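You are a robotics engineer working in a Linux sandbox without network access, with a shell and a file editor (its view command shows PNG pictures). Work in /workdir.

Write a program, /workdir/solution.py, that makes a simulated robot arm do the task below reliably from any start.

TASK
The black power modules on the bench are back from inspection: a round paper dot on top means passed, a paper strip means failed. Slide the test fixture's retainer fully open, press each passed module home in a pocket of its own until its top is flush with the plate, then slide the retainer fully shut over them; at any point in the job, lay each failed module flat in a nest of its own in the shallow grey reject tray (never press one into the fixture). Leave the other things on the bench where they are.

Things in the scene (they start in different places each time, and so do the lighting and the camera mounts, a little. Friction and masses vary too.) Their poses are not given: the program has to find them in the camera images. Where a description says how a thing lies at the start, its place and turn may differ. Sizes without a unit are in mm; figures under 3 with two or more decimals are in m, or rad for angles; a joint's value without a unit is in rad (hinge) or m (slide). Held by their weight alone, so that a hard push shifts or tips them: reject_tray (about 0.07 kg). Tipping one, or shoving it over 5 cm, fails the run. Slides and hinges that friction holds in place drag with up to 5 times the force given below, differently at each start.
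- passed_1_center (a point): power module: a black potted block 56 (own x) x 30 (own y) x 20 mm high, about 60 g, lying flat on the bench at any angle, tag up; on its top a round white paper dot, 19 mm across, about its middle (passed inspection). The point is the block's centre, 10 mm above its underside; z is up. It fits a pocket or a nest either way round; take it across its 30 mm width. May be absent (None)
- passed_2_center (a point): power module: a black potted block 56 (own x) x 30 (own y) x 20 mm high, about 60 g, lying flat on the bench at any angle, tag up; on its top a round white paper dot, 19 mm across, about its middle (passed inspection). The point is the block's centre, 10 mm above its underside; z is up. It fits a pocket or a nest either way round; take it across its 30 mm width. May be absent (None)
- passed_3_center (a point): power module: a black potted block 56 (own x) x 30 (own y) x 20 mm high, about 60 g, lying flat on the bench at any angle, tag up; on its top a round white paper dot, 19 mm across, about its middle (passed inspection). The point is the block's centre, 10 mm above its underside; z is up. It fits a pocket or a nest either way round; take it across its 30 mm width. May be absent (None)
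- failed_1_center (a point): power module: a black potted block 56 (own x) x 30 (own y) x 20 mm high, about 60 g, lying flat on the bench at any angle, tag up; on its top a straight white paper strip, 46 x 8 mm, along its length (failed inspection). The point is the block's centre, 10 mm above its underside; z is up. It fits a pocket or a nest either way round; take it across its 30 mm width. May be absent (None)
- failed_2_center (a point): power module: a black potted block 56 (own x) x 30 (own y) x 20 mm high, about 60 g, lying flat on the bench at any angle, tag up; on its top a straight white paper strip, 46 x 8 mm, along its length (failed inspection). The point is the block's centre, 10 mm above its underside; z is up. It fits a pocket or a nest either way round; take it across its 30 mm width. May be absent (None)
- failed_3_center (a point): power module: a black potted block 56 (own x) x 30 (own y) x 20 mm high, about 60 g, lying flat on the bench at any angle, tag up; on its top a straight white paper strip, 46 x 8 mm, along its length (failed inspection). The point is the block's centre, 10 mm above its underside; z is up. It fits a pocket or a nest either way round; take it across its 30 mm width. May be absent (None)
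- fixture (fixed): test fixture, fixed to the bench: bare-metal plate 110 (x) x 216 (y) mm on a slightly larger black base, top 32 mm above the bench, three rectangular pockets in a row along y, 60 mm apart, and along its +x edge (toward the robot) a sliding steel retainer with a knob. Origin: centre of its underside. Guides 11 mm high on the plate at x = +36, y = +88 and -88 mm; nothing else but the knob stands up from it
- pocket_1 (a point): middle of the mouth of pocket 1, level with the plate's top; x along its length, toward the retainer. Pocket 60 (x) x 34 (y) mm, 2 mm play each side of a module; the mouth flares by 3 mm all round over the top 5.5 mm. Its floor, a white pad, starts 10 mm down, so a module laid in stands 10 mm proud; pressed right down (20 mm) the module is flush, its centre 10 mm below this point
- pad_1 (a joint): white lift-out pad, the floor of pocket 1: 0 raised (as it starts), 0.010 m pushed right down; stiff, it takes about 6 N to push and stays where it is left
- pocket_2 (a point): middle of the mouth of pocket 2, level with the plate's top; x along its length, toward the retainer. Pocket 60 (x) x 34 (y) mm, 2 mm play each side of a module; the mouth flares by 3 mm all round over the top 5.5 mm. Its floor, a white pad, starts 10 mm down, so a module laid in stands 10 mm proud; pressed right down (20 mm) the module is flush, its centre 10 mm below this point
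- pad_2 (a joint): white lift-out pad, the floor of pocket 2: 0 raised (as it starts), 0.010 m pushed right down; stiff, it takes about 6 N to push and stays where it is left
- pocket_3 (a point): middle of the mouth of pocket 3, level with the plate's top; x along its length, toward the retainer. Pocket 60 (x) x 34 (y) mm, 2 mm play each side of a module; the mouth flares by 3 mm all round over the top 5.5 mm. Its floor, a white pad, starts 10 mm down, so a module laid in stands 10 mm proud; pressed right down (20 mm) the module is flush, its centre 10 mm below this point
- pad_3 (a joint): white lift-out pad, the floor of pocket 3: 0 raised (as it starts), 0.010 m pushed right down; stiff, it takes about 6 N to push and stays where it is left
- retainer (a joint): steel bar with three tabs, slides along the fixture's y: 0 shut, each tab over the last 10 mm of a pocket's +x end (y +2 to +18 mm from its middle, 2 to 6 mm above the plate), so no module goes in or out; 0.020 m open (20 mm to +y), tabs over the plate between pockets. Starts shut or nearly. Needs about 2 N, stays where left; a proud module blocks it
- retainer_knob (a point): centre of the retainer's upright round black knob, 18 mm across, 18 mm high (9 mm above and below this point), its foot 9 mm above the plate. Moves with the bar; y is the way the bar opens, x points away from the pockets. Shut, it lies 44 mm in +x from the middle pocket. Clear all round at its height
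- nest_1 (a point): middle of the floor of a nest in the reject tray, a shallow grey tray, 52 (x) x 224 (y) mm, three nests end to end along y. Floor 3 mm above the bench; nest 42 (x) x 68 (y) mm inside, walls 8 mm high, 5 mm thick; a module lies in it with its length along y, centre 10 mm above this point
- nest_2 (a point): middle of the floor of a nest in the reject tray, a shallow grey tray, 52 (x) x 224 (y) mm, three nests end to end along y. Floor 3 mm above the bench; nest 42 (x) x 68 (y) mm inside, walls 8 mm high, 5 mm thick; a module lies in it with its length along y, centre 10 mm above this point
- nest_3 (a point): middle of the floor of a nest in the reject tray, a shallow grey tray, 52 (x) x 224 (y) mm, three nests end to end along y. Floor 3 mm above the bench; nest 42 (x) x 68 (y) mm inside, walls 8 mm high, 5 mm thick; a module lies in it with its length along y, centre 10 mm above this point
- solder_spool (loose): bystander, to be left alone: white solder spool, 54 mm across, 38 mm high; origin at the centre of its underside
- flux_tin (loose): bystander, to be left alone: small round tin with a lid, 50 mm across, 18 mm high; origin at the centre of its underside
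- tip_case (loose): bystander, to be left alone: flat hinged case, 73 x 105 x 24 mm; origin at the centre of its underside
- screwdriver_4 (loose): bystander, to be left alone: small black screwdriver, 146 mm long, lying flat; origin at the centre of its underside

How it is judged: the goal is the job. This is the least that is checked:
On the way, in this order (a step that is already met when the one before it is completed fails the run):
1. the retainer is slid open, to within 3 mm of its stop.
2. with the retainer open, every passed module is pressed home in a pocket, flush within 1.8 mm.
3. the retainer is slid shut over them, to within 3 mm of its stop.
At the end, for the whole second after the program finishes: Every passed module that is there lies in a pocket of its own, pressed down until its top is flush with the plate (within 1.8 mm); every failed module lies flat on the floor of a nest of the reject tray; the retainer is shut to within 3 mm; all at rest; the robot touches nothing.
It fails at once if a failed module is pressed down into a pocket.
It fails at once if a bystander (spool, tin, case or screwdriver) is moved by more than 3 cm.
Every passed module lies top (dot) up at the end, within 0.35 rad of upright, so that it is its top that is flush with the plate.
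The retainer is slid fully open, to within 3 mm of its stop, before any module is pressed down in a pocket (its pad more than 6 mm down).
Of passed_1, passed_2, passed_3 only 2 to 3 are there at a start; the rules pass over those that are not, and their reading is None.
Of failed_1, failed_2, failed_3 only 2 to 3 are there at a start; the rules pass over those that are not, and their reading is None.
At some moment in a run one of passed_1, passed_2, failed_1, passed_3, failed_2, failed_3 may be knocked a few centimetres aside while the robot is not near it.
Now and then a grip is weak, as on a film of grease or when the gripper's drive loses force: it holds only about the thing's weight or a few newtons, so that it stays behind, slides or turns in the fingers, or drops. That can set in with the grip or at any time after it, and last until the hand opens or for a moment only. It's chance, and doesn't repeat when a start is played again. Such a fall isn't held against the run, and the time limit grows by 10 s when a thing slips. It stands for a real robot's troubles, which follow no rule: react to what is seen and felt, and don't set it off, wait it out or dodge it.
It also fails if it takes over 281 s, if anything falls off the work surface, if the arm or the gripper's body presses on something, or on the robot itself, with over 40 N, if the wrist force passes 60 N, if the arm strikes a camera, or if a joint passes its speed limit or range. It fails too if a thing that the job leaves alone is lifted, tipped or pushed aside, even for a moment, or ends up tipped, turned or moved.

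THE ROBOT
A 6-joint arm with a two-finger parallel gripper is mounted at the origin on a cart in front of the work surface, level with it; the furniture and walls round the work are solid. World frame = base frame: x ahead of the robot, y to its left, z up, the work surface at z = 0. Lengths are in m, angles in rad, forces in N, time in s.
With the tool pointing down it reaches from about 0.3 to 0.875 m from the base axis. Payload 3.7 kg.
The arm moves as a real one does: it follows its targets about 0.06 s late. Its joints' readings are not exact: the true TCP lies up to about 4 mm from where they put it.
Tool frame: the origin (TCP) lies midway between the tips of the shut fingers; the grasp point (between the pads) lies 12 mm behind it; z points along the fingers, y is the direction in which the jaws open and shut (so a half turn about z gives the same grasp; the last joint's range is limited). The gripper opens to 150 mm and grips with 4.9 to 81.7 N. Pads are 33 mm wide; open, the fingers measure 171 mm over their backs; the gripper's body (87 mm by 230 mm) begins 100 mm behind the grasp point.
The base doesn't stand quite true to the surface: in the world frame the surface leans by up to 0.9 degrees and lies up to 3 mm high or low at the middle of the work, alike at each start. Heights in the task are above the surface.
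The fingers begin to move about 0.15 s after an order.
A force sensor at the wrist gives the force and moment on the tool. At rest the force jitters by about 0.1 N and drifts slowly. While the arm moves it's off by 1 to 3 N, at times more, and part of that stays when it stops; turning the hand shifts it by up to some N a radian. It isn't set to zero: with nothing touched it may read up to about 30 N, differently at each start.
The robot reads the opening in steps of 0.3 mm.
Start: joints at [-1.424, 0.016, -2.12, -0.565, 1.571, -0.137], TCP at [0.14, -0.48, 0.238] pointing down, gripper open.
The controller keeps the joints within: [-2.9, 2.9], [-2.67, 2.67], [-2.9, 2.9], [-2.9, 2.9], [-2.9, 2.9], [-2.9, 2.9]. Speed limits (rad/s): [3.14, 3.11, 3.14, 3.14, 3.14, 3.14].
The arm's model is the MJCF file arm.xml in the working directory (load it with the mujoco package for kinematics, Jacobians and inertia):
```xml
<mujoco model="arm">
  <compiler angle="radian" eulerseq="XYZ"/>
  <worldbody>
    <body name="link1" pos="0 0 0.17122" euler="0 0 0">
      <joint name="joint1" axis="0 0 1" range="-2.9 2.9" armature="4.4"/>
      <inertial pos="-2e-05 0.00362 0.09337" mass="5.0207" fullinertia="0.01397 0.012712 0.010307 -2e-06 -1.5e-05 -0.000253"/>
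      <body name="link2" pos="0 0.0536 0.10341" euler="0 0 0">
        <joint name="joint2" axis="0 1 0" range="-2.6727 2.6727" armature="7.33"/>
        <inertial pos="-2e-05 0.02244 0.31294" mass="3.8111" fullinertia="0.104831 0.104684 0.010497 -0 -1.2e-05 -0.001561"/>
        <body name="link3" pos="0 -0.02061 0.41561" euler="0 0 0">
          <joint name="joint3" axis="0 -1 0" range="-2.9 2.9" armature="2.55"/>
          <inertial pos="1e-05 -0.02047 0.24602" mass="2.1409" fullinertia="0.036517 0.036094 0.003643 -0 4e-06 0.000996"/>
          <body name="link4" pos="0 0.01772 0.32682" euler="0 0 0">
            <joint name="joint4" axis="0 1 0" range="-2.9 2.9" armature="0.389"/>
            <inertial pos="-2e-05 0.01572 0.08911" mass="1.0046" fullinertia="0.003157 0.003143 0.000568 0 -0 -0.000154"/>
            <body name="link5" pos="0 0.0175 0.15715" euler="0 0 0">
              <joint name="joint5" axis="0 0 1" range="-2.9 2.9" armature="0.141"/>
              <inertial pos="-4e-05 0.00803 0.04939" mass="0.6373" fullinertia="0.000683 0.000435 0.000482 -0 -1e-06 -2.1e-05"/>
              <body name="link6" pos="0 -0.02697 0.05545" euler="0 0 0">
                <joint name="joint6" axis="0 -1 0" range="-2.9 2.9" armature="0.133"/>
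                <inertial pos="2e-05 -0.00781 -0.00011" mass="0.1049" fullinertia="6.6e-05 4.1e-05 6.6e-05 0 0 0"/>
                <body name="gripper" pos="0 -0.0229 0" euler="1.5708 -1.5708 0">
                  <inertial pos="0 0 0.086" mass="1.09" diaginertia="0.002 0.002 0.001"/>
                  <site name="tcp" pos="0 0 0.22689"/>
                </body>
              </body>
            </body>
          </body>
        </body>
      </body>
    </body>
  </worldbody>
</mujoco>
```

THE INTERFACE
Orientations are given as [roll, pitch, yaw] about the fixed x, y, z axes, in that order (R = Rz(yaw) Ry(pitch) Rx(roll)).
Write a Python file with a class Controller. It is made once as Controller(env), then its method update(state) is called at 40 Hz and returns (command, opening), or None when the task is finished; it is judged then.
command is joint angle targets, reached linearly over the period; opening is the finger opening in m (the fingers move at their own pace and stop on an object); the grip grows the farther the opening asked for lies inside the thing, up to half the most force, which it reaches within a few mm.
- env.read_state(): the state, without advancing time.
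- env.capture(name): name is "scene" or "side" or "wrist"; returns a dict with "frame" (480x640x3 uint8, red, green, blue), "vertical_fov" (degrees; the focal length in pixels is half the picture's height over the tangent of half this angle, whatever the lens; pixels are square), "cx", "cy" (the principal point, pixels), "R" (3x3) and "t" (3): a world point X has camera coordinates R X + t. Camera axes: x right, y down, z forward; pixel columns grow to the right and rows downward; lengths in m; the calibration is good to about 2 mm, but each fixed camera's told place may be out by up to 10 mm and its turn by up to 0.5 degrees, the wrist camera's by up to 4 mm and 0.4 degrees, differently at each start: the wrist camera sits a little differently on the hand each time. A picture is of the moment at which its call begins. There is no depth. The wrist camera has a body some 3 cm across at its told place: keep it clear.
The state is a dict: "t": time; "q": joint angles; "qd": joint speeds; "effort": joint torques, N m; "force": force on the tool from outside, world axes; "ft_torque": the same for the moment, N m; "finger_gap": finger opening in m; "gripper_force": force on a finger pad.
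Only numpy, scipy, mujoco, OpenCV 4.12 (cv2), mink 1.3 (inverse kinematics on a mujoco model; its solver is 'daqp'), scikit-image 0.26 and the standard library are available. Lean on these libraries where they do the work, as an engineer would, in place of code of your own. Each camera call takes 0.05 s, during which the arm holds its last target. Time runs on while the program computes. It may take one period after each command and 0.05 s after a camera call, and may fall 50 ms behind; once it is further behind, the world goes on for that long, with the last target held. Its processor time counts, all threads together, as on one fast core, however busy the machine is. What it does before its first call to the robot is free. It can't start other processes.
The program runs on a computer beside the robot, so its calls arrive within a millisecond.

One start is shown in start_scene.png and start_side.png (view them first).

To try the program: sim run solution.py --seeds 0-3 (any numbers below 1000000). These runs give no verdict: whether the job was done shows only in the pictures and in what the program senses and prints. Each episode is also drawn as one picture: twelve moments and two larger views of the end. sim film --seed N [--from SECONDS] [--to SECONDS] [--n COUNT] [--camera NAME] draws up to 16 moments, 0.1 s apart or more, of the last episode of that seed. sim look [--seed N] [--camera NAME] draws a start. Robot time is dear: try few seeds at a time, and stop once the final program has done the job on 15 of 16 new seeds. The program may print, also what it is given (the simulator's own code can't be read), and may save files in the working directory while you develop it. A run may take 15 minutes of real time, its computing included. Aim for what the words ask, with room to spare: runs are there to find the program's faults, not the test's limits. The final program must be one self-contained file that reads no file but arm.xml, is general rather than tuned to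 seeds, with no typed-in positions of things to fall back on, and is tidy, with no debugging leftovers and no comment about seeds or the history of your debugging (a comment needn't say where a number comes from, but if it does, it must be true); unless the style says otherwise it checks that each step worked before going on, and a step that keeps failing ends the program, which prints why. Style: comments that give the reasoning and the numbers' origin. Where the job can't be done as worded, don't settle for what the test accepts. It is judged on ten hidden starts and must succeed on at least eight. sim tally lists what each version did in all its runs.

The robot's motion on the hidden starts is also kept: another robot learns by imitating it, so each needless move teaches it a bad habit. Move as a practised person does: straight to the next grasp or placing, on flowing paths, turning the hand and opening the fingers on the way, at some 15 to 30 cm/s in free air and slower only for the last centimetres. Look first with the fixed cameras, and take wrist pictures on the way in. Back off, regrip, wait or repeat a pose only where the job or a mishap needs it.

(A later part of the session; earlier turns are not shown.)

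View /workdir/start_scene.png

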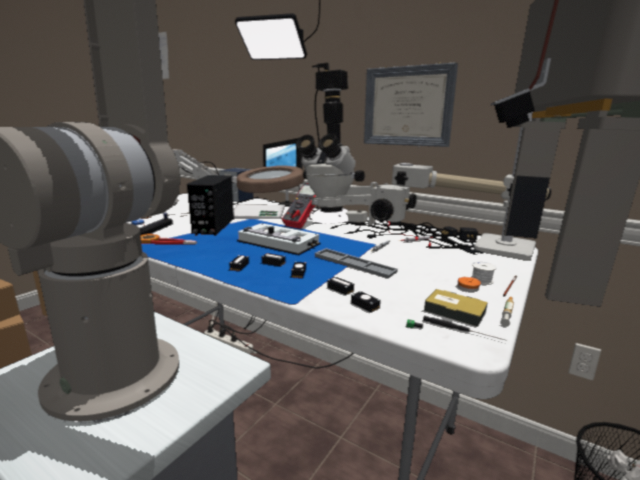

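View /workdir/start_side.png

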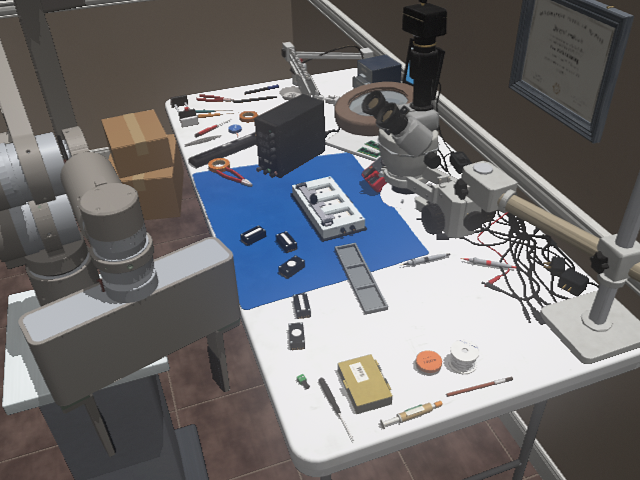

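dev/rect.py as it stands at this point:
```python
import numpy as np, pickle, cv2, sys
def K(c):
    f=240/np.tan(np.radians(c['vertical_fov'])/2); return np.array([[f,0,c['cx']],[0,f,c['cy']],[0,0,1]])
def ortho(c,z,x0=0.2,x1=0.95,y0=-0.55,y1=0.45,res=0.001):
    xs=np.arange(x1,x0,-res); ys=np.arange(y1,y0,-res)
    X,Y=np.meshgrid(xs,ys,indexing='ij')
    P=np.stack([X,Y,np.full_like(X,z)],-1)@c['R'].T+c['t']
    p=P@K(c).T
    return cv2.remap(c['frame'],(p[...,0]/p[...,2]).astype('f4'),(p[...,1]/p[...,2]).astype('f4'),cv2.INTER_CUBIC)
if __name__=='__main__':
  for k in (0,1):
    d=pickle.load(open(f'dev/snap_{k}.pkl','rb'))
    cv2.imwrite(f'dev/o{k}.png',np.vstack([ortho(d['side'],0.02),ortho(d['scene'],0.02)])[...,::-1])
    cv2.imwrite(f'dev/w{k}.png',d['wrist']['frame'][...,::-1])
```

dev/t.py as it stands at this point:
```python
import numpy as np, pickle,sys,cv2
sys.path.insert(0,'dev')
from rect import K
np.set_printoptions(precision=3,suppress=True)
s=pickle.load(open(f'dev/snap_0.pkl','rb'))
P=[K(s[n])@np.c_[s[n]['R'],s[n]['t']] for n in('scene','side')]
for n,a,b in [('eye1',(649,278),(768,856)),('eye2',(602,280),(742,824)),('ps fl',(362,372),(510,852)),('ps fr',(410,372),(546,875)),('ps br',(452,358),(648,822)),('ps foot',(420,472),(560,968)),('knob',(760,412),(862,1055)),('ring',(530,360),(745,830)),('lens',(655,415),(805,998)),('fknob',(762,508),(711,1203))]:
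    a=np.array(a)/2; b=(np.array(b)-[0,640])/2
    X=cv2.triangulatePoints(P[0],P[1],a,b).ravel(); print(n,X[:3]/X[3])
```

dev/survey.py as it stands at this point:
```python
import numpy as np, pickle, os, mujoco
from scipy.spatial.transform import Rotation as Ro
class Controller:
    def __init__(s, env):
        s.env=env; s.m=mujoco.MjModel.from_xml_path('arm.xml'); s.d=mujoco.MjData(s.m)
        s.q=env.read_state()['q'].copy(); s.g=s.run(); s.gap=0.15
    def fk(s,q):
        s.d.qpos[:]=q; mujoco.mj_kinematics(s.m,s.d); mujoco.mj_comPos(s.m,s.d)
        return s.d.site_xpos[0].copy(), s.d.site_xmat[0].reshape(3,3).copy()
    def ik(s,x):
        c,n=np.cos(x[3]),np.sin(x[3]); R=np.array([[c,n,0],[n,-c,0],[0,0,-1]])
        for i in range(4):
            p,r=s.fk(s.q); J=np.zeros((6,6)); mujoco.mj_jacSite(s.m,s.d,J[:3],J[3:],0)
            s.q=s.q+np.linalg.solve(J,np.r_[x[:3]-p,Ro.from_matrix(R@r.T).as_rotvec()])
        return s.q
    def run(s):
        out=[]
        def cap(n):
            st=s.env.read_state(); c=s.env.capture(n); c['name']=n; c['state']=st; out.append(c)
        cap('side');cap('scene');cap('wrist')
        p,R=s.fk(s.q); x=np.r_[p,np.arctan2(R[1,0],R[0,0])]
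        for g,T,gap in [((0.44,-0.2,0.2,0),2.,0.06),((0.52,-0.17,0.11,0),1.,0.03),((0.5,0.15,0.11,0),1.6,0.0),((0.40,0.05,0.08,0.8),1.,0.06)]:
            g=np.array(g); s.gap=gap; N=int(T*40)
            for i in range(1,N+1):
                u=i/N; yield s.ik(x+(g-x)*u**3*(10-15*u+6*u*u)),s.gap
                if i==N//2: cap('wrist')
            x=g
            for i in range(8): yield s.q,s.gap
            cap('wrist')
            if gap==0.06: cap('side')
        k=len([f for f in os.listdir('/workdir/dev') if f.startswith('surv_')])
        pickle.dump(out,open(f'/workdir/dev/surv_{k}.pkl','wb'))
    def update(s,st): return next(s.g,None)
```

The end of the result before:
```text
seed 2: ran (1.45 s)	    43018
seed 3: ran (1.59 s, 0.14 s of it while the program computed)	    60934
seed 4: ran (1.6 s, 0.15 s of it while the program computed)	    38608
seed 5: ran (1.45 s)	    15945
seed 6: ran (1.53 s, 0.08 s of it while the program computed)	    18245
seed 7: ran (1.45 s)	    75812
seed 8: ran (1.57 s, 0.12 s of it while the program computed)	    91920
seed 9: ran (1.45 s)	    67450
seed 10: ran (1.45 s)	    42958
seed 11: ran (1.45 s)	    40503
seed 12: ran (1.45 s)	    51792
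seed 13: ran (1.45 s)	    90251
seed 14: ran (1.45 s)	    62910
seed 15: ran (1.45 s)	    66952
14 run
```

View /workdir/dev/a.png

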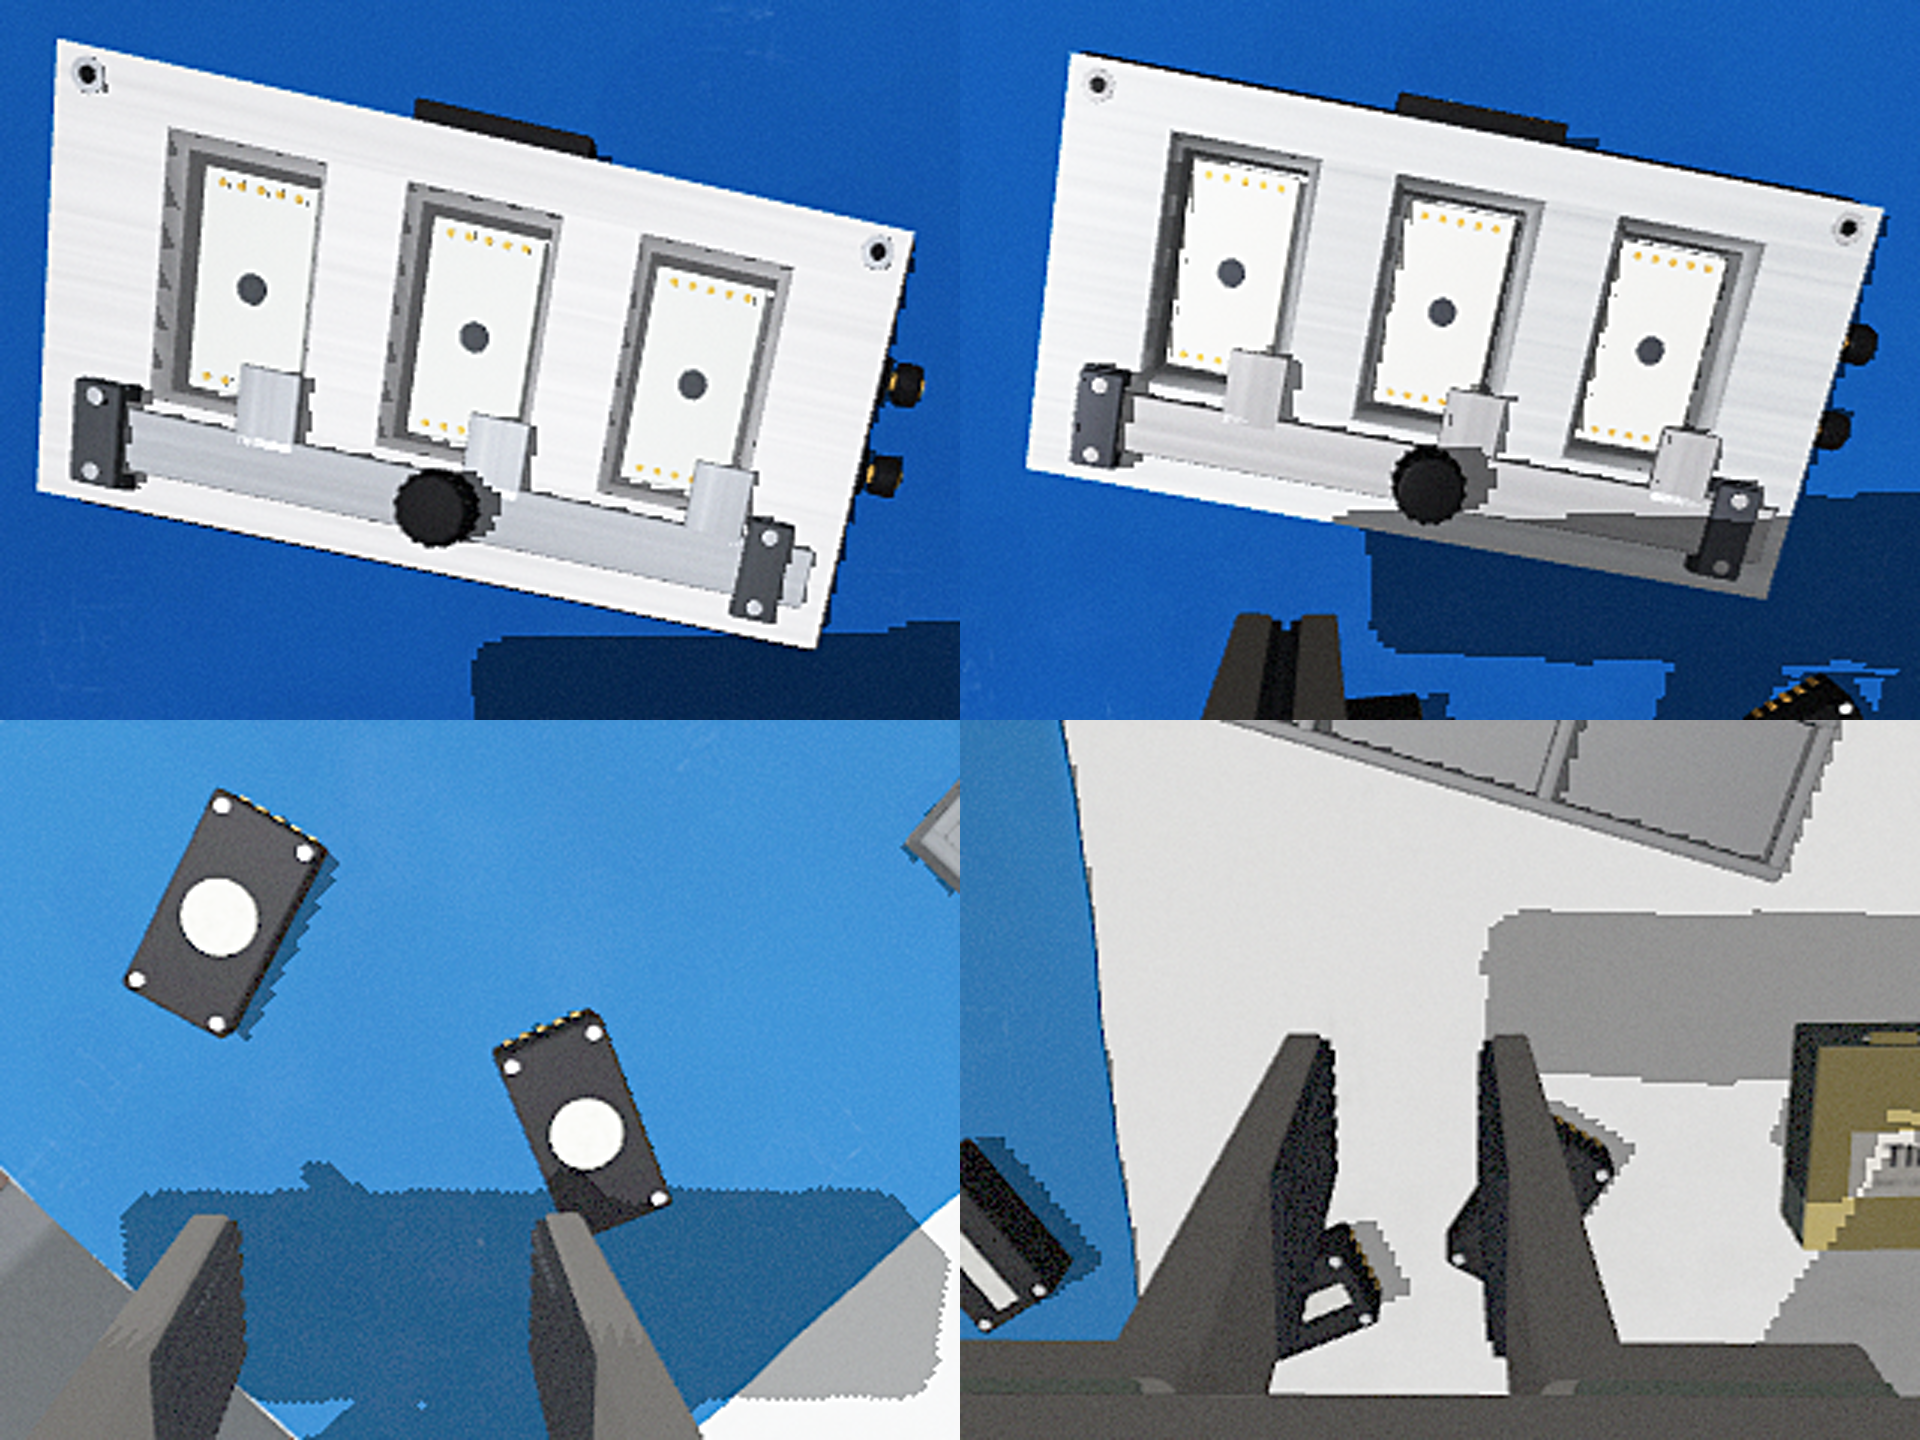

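```bash
cd /workdir; python -c "
import cv2,numpy as np,pickle,sys,glob
sys.path.insert(0,'dev')
from rect import *
S=[pickle.load(open(f,'rb')) for f in sorted(glob.glob('dev/snap_*.pkl'))]
o=[ortho(s['side'],0.02,0.28,0.76,-0.48,0.48,0.002) for s in S]
cv2.imwrite('dev/m.png',np.vstack([np.hstack(o[i:i+4]) for i in range(0,16,4)])[...,::-1])
g=lambda f:((f/255.)**0.55*255).astype('u1')
o=[cv2.resize(g(np.hstack([s['wrist']['frame'][250:400,110:200],s['wrist']['frame'][250:400,410:500]])),None,fx=2.5,fy=2.5) for s in S]
cv2.imwrite('dev/a.png',np.vstack([np.hstack(o[i:i+4]) for i in range(0,16,4)])[...,::-1])
print(sorted(glob.glob('dev/snap_*.pkl')))
"
```

View /workdir/dev/m.png

View /workdir/dev/a.png

```text
['dev/snap_0.pkl', 'dev/snap_1.pkl', 'dev/snap_15945.pkl', 'dev/snap_18245.pkl', 'dev/snap_38608.pkl', 'dev/snap_40503.pkl', 'dev/snap_42958.pkl', 'dev/snap_43018.pkl', 'dev/snap_51792.pkl', 'dev/snap_60934.pkl', 'dev/snap_62910.pkl', 'dev/snap_66952.pkl', 'dev/snap_67450.pkl', 'dev/snap_75812.pkl', 'dev/snap_90251.pkl', 'dev/snap_91920.pkl']
```

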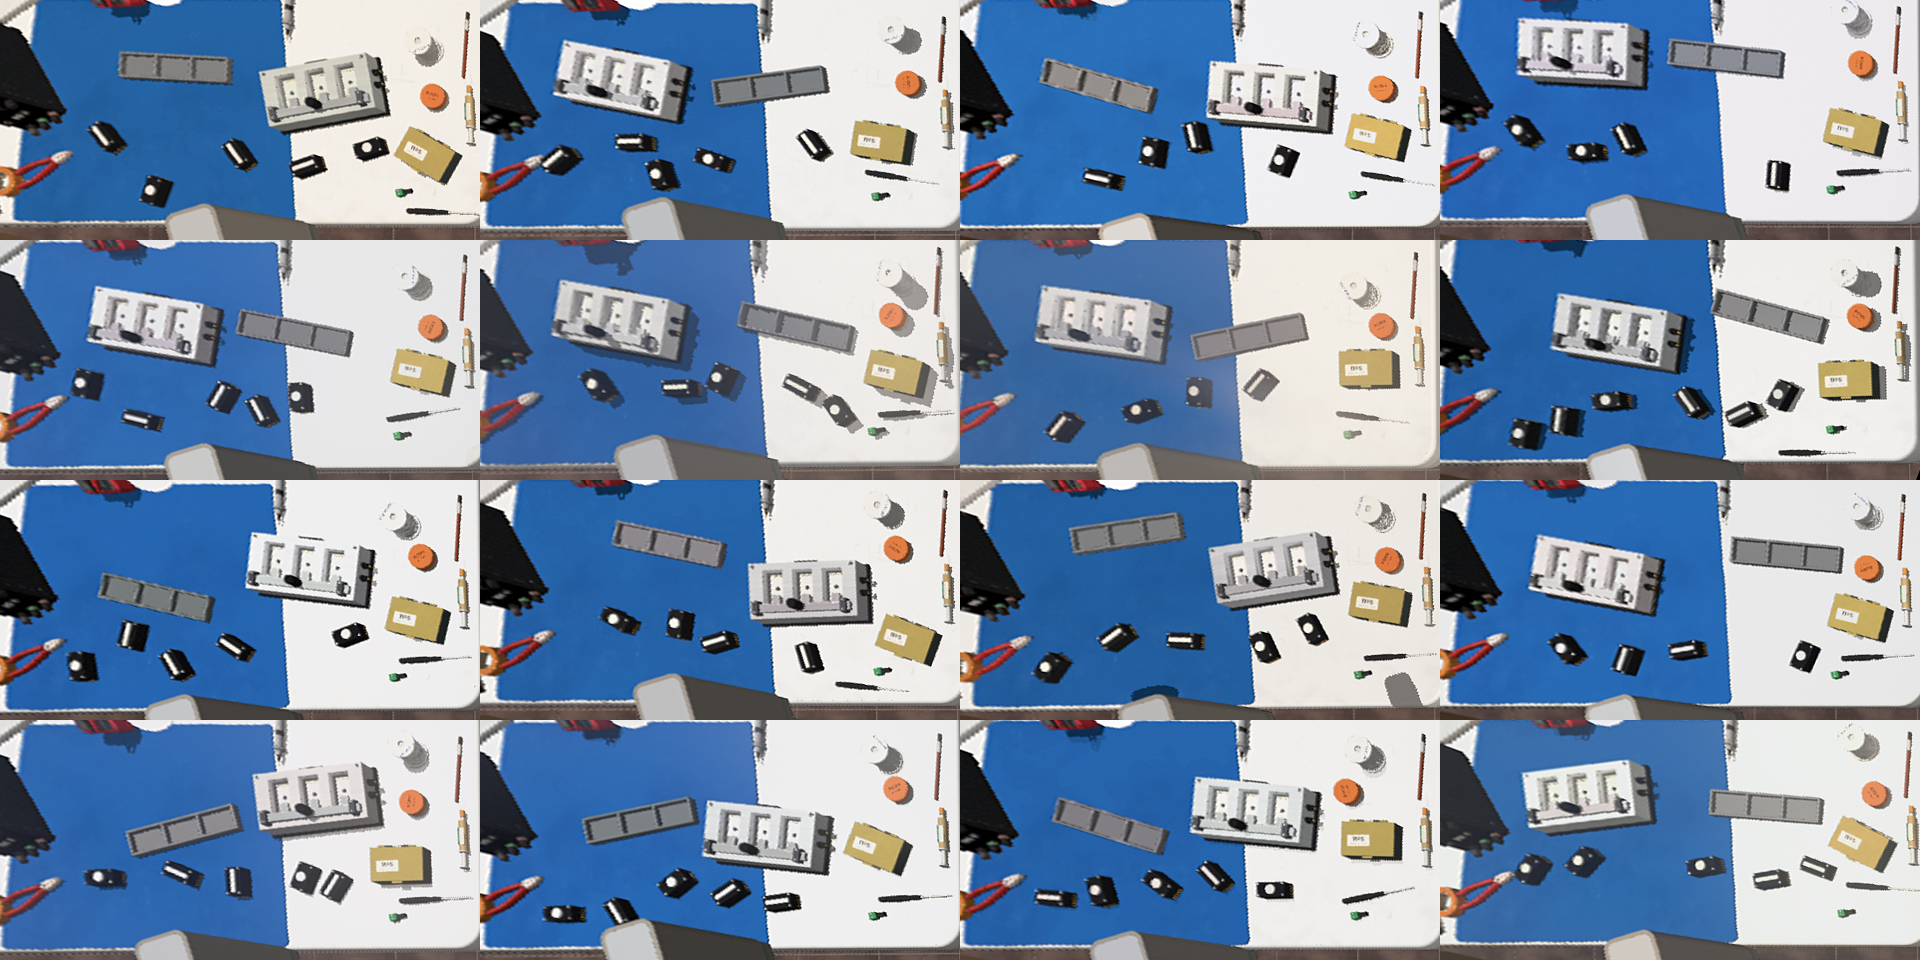

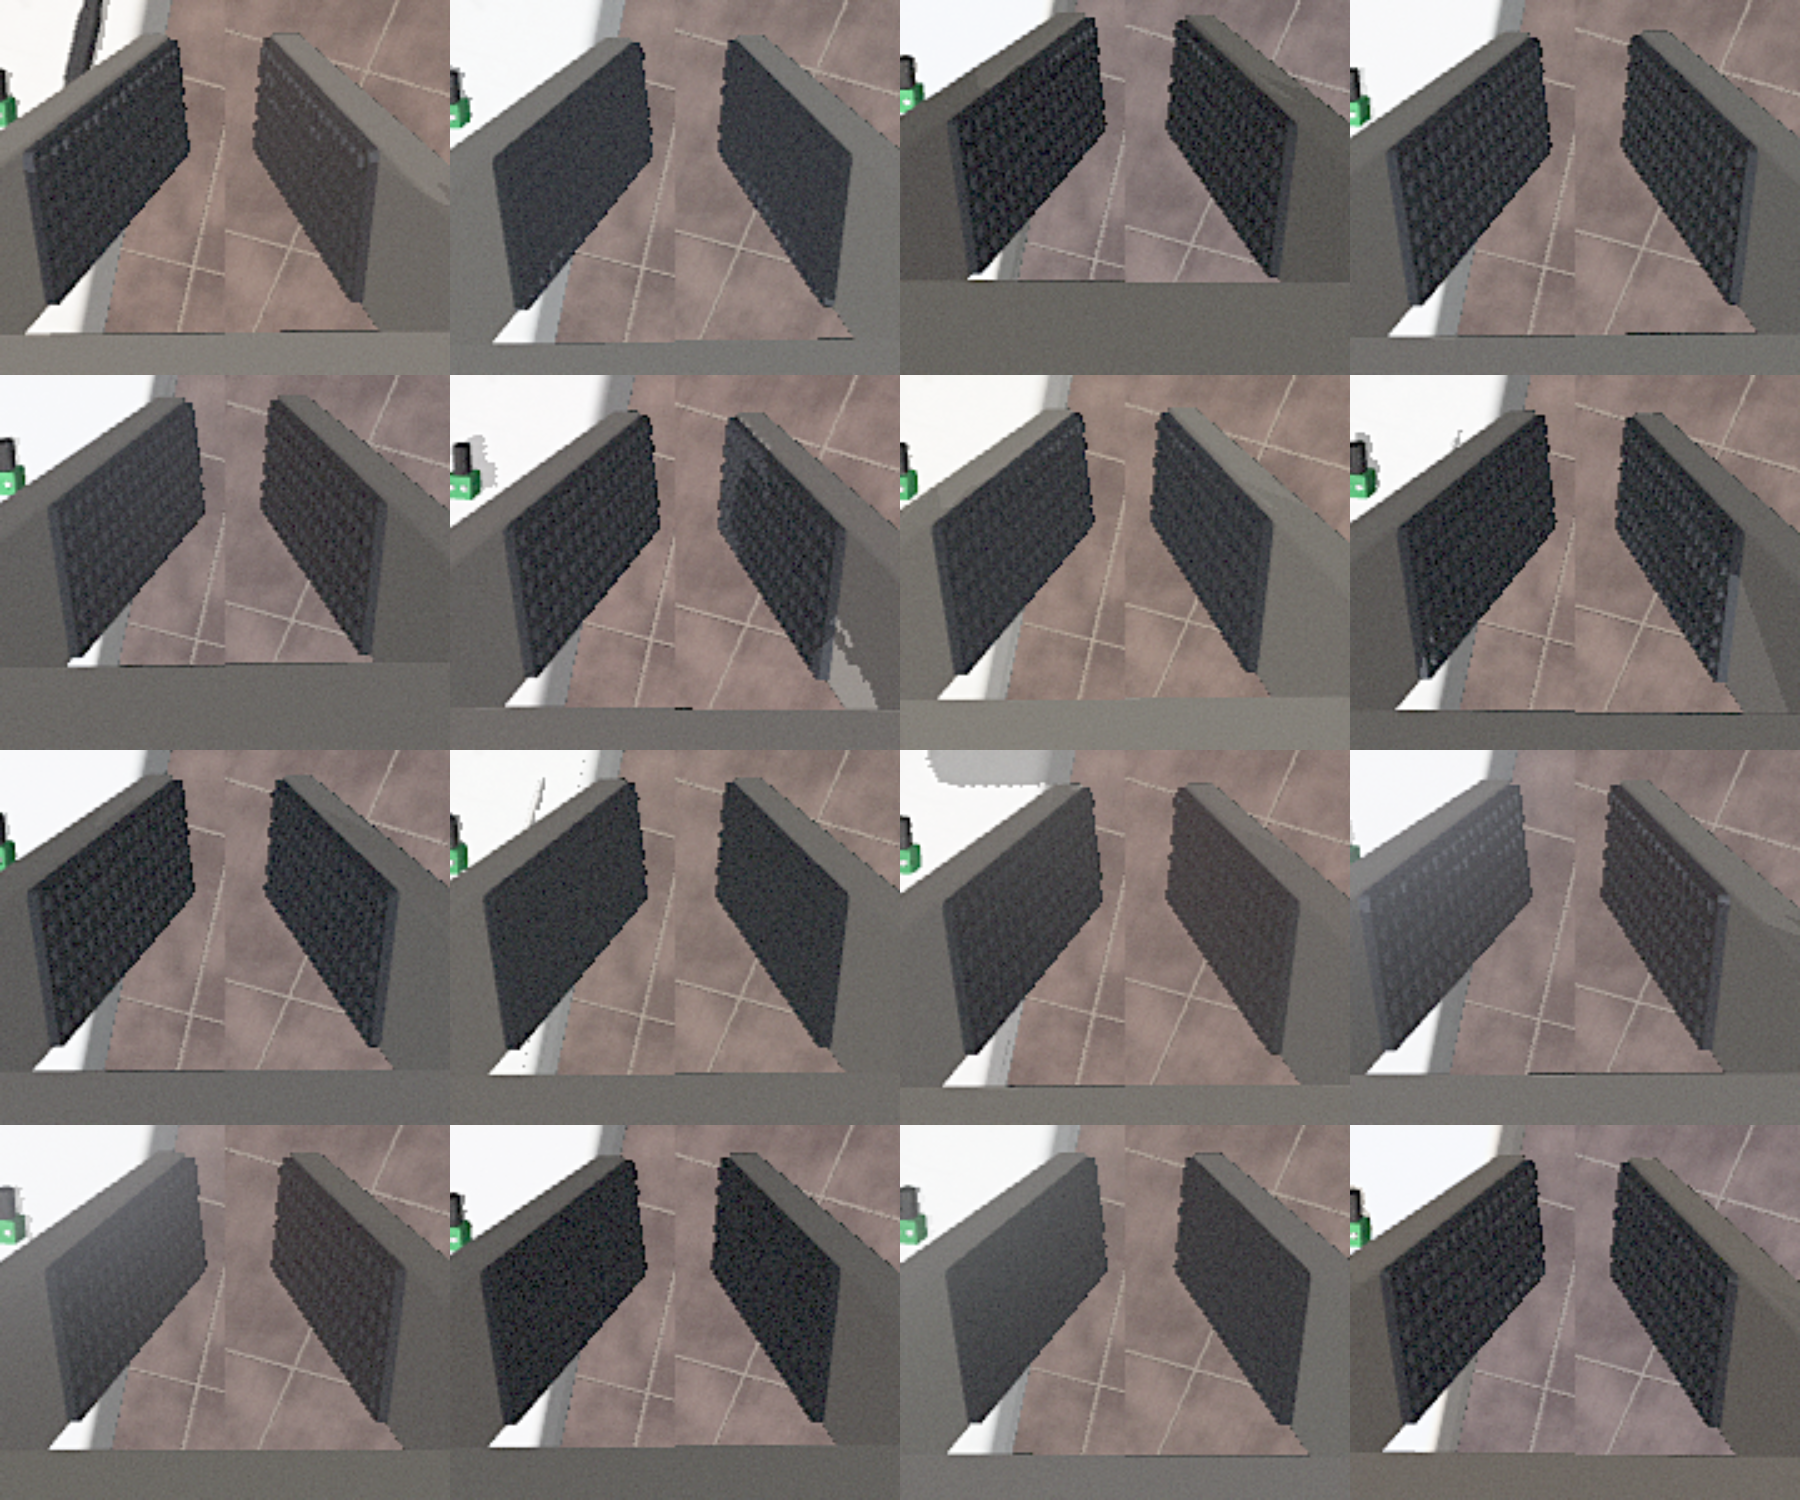

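```bash
cd /workdir; python - <<'E'
s=open('dev/survey.py').read()
s=s.replace("R=np.array([[c,n,0],[n,-c,0],[0,0,-1]])","R=np.array([[c,n,0],[n,-c,0],[0,0,-1]])@Ro.from_rotvec([0,x[4],0]).as_matrix()")
s=s.replace("np.arctan2(R[1,0],R[0,0])]","np.arctan2(R[1,0],R[0,0]),0]")
s=s.replace("[((0.44,-0.2,0.2,0),2.,0.06),((0.52,-0.17,0.11,0),1.,0.03),((0.5,0.15,0.11,0),1.6,0.0),((0.40,0.05,0.08,0.8),1.,0.06)]","[((0.62,-0.15,0.24,1.2,1.0),3.,0.15),((0.56,0.1,0.2,0,1.0),2.,0.15),((0.6,0.12,0.4,0,0.6),1.6,0.15),((0.6,-0.05,0.4,0,0.4),1.2,0.15)]")
s=s.replace("surv_","micro_").replace("if i==N//2: cap('wrist')","pass")
open('dev/micro.py','w').write(s)
E
sim run dev/micro.py --seeds 14; python -c "
import cv2,numpy as np,pickle
a=[c for c in pickle.load(open(f'dev/micro_0.pkl','rb'))[3:] if c['name']=='wrist']
for c in a: print(-c['R'].T@c['t'])
a=[cv2.resize(c['frame'],None,fx=1.5,fy=1.5) for c in a]
cv2.imwrite(f'dev/m.png',np.vstack([np.hstack(a[i:i+2]) for i in (0,2)])[...,::-1])"
```

View /workdir/dev/m.png

```text
seed 14: stopped at 4.12 s: joint 4 passed its speed limit (4.12 s)
  peaks (forces smoothed over 0.04 s; joint_speed as a share of its limit): {'wrist_N': 0.81, 'joint_speed': 1.11}
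seed 14 drawn, picture: /workdir/pics/film_19_14.png
1 run
Traceback (most recent call last):
  File "<string>", line 3, in <module>
    a=[c for c in pickle.load(open(f'dev/micro_0.pkl','rb'))[3:] if c['name']=='wrist']
                              ~~~~^^^^^^^^^^^^^^^^^^^^^^^^^
FileNotFoundError: [Errno 2] No such file or directory: 'dev/micro_0.pkl'
```

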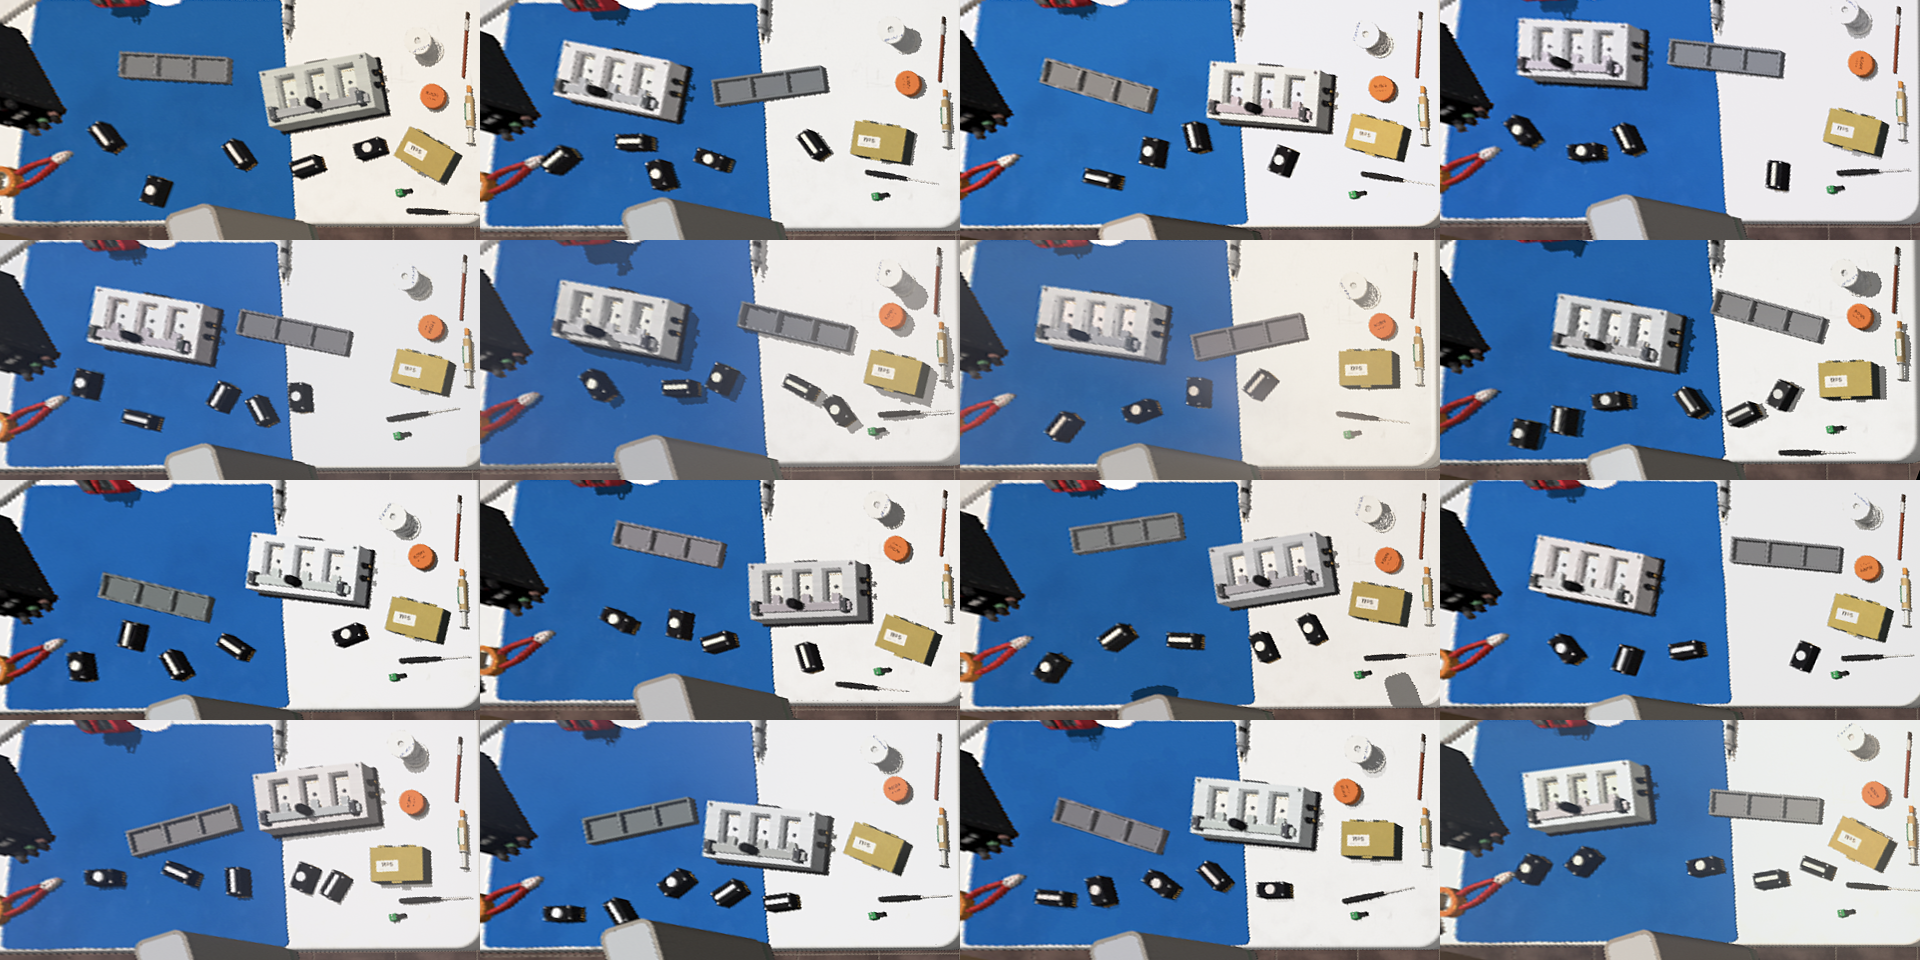

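```bash
cd /workdir; sed -i 's/\[((0.62,-0.15,0.24,1.2,1.0).*0.15)\]/[((0.6,-0.15,0.2,0.9,0.7),3.,0.15),((0.6,0.1,0.18,0,0.8),3.,0.15),((0.6,0.12,0.4,0,0.55),2,0.15),((0.62,-0.05,0.4,0,0.3),1.5,0.15)]/' dev/micro.py
sim run dev/micro.py --seeds 14; python -c "
import cv2,numpy as np,pickle
a=[c for c in pickle.load(open(f'dev/micro_0.pkl','rb'))[3:] if c['name']=='wrist']
for c in a: print(-c['R'].T@c['t'])
a=[cv2.resize(c['frame'],None,fx=1.5,fy=1.5) for c in a]
cv2.imwrite(f'dev/m.png',np.vstack([np.hstack(a[i:i+2]) for i in (0,2)])[...,::-1])"
```

View /workdir/dev/m.png

```text
seed 14: ran (11.95 s)
  peaks (forces smoothed over 0.04 s; joint_speed as a share of its limit): {'wrist_N': 0.6, 'joint_speed': 0.47}
seed 14 drawn, picture: /workdir/pics/film_20_14.png
1 run
[ 0.56287871 -0.21083541  0.4113498 ]
[0.50846409 0.09075139 0.38322867]
[0.56139629 0.1109521  0.61919123]
[ 0.63689834 -0.05907482  0.62235474]
```

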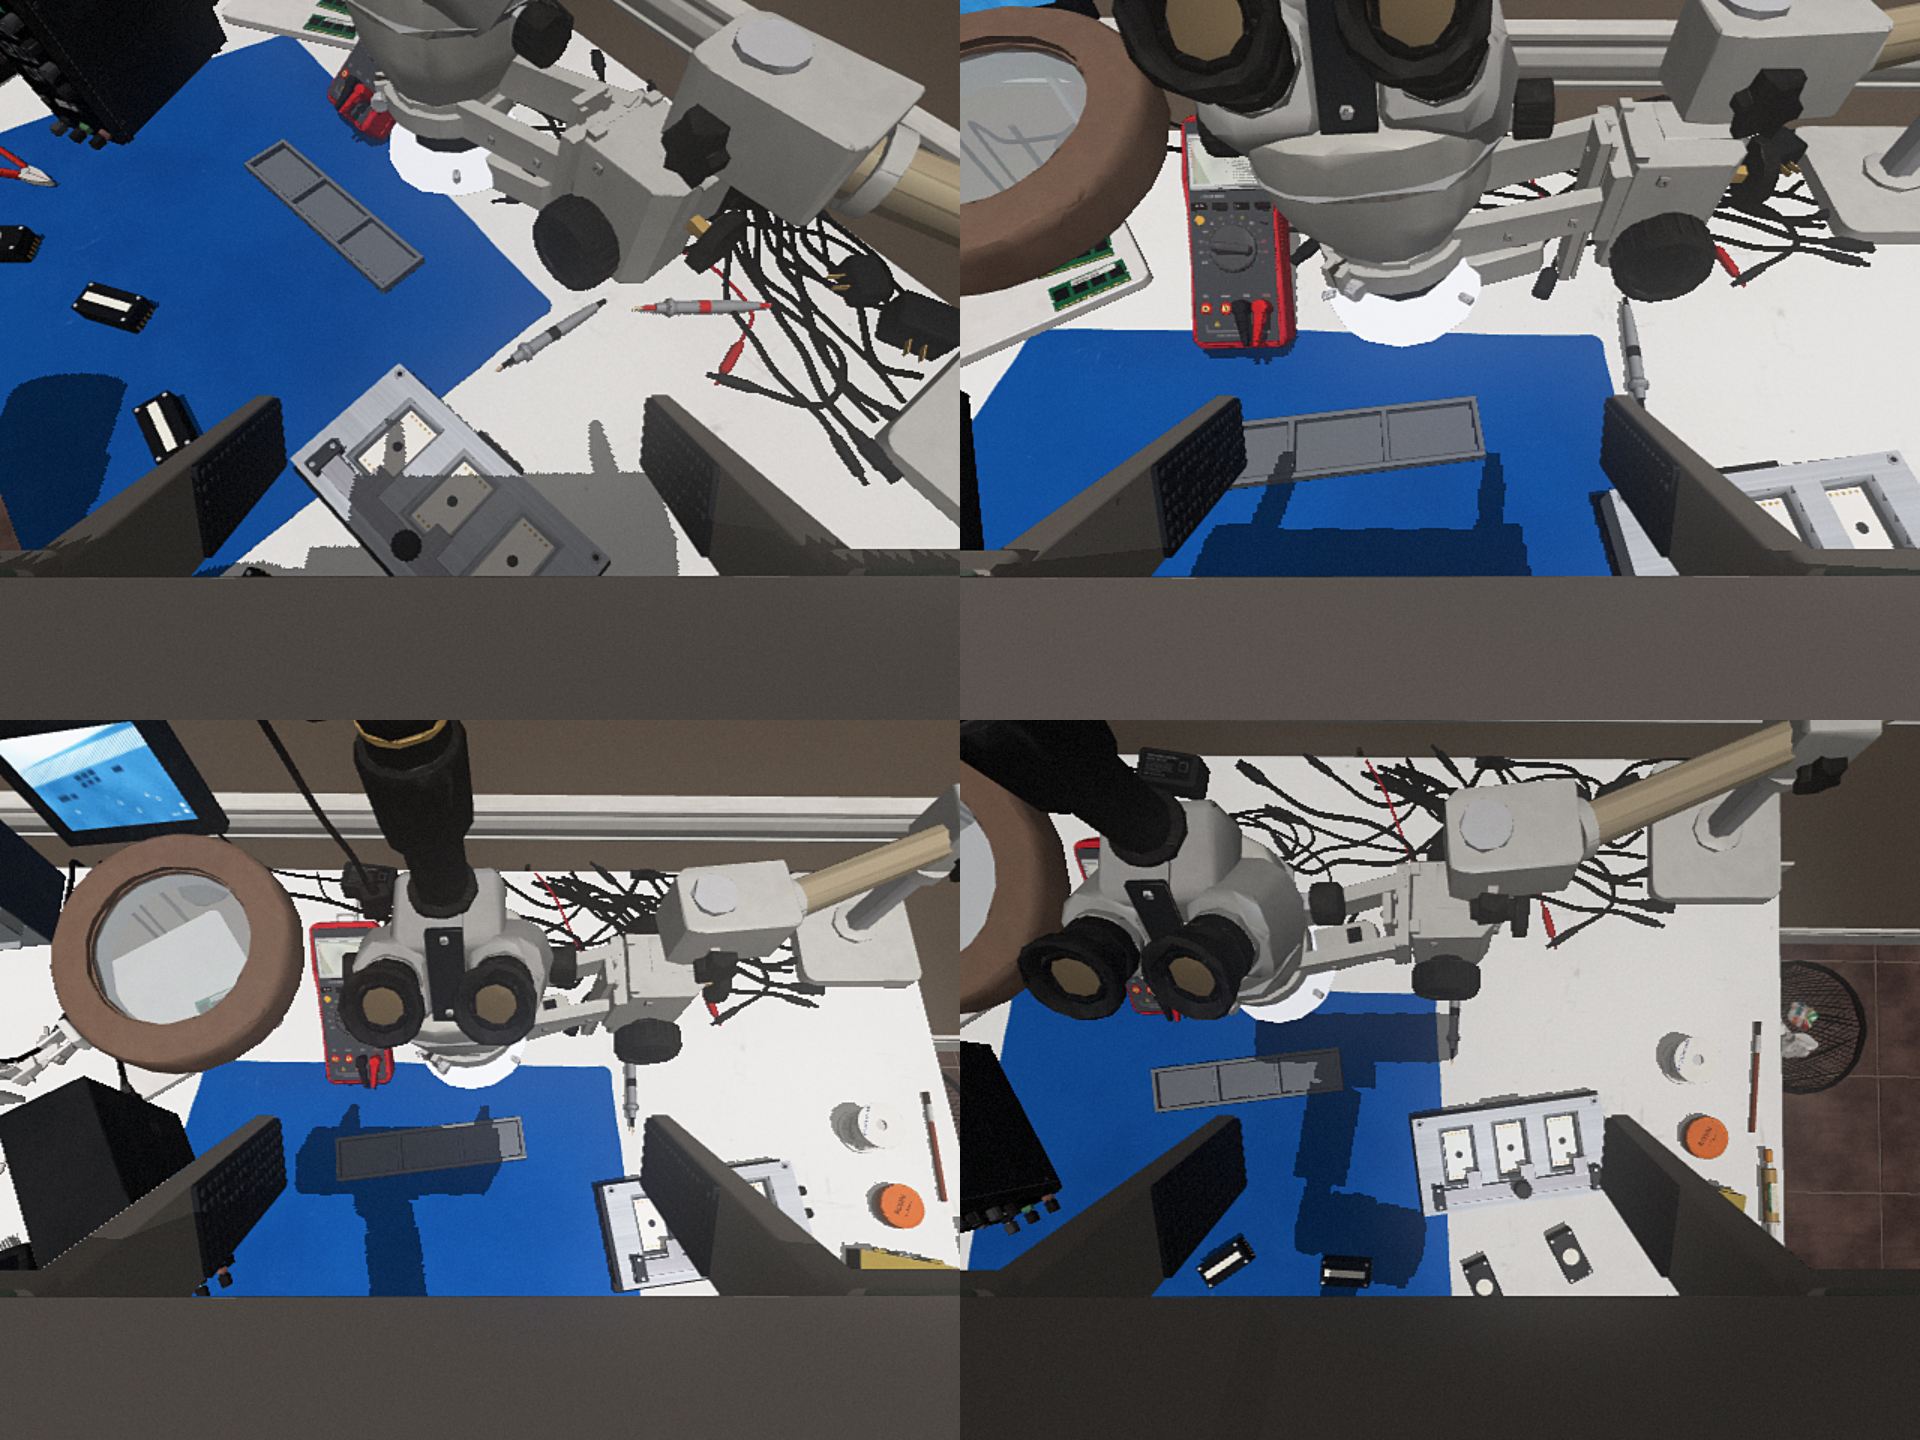

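```bash
cd /workdir; cat > dev/t.py <<'E'
import numpy as np, pickle,sys,cv2
sys.path.insert(0,'dev')
from rect import K
np.set_printoptions(precision=3,suppress=True)
a=[c for c in pickle.load(open(f'dev/micro_0.pkl','rb'))[3:] if c['name']=='wrist']
def tri(pts):
    A=np.zeros((3,3));b=np.zeros(3)
    for u,v in pts:
        c=a[int(u>=960)+2*int(v>=720)]; d=c['R'].T@np.linalg.solve(K(c),[(u%960)/1.5,(v%720)/1.5,1]); d/=np.linalg.norm(d)
        M=np.eye(3)-np.outer(d,d); A+=M; b+=M@(-c['R'].T@c['t'])
    return np.linalg.solve(A,b)
for n,p in dict(eyeR=[(1412,15),(493,1000),(1190,975)],eyeRlow=[(1415,85),(495,1043),(1195,1020)],eyeL=[(1205,25),(383,1002),(1075,978)],screw=[(1347,113),(449,1013)],chin=[(1350,170),(440,25)],chin2=[(1370,205),(430,36)],clamp=[(1350,287),(380,102)],knob=[(1665,265),(570,248),(650,1047),(1447,985)],star=[(1770,108),(690,150),(717,968)],meter=[(1240,345),(360,125),(358,1085)],t1=[(1478,397),(522,1118),(424,262),(1340,1048)],t2=[(1486,456),(526,1160),(388,290),(1343,1090)]).items(): print(n,tri(p))
E
python dev/t.py
```

```text
eyeR [0.723 0.103 0.285]
eyeRlow [0.695 0.102 0.275]
eyeL [0.723 0.182 0.281]
screw [0.738 0.136 0.234]
chin [0.809 0.154 0.144]
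chin2 [0.785 0.14  0.144]
clamp [0.74  0.154 0.103]
knob [ 0.758 -0.065  0.108]
star [ 0.797 -0.102  0.201]
meter [ 0.757  0.265 -0.002]
t1 [0.707 0.061 0.002]
t2 [0.658 0.057 0.   ]
```

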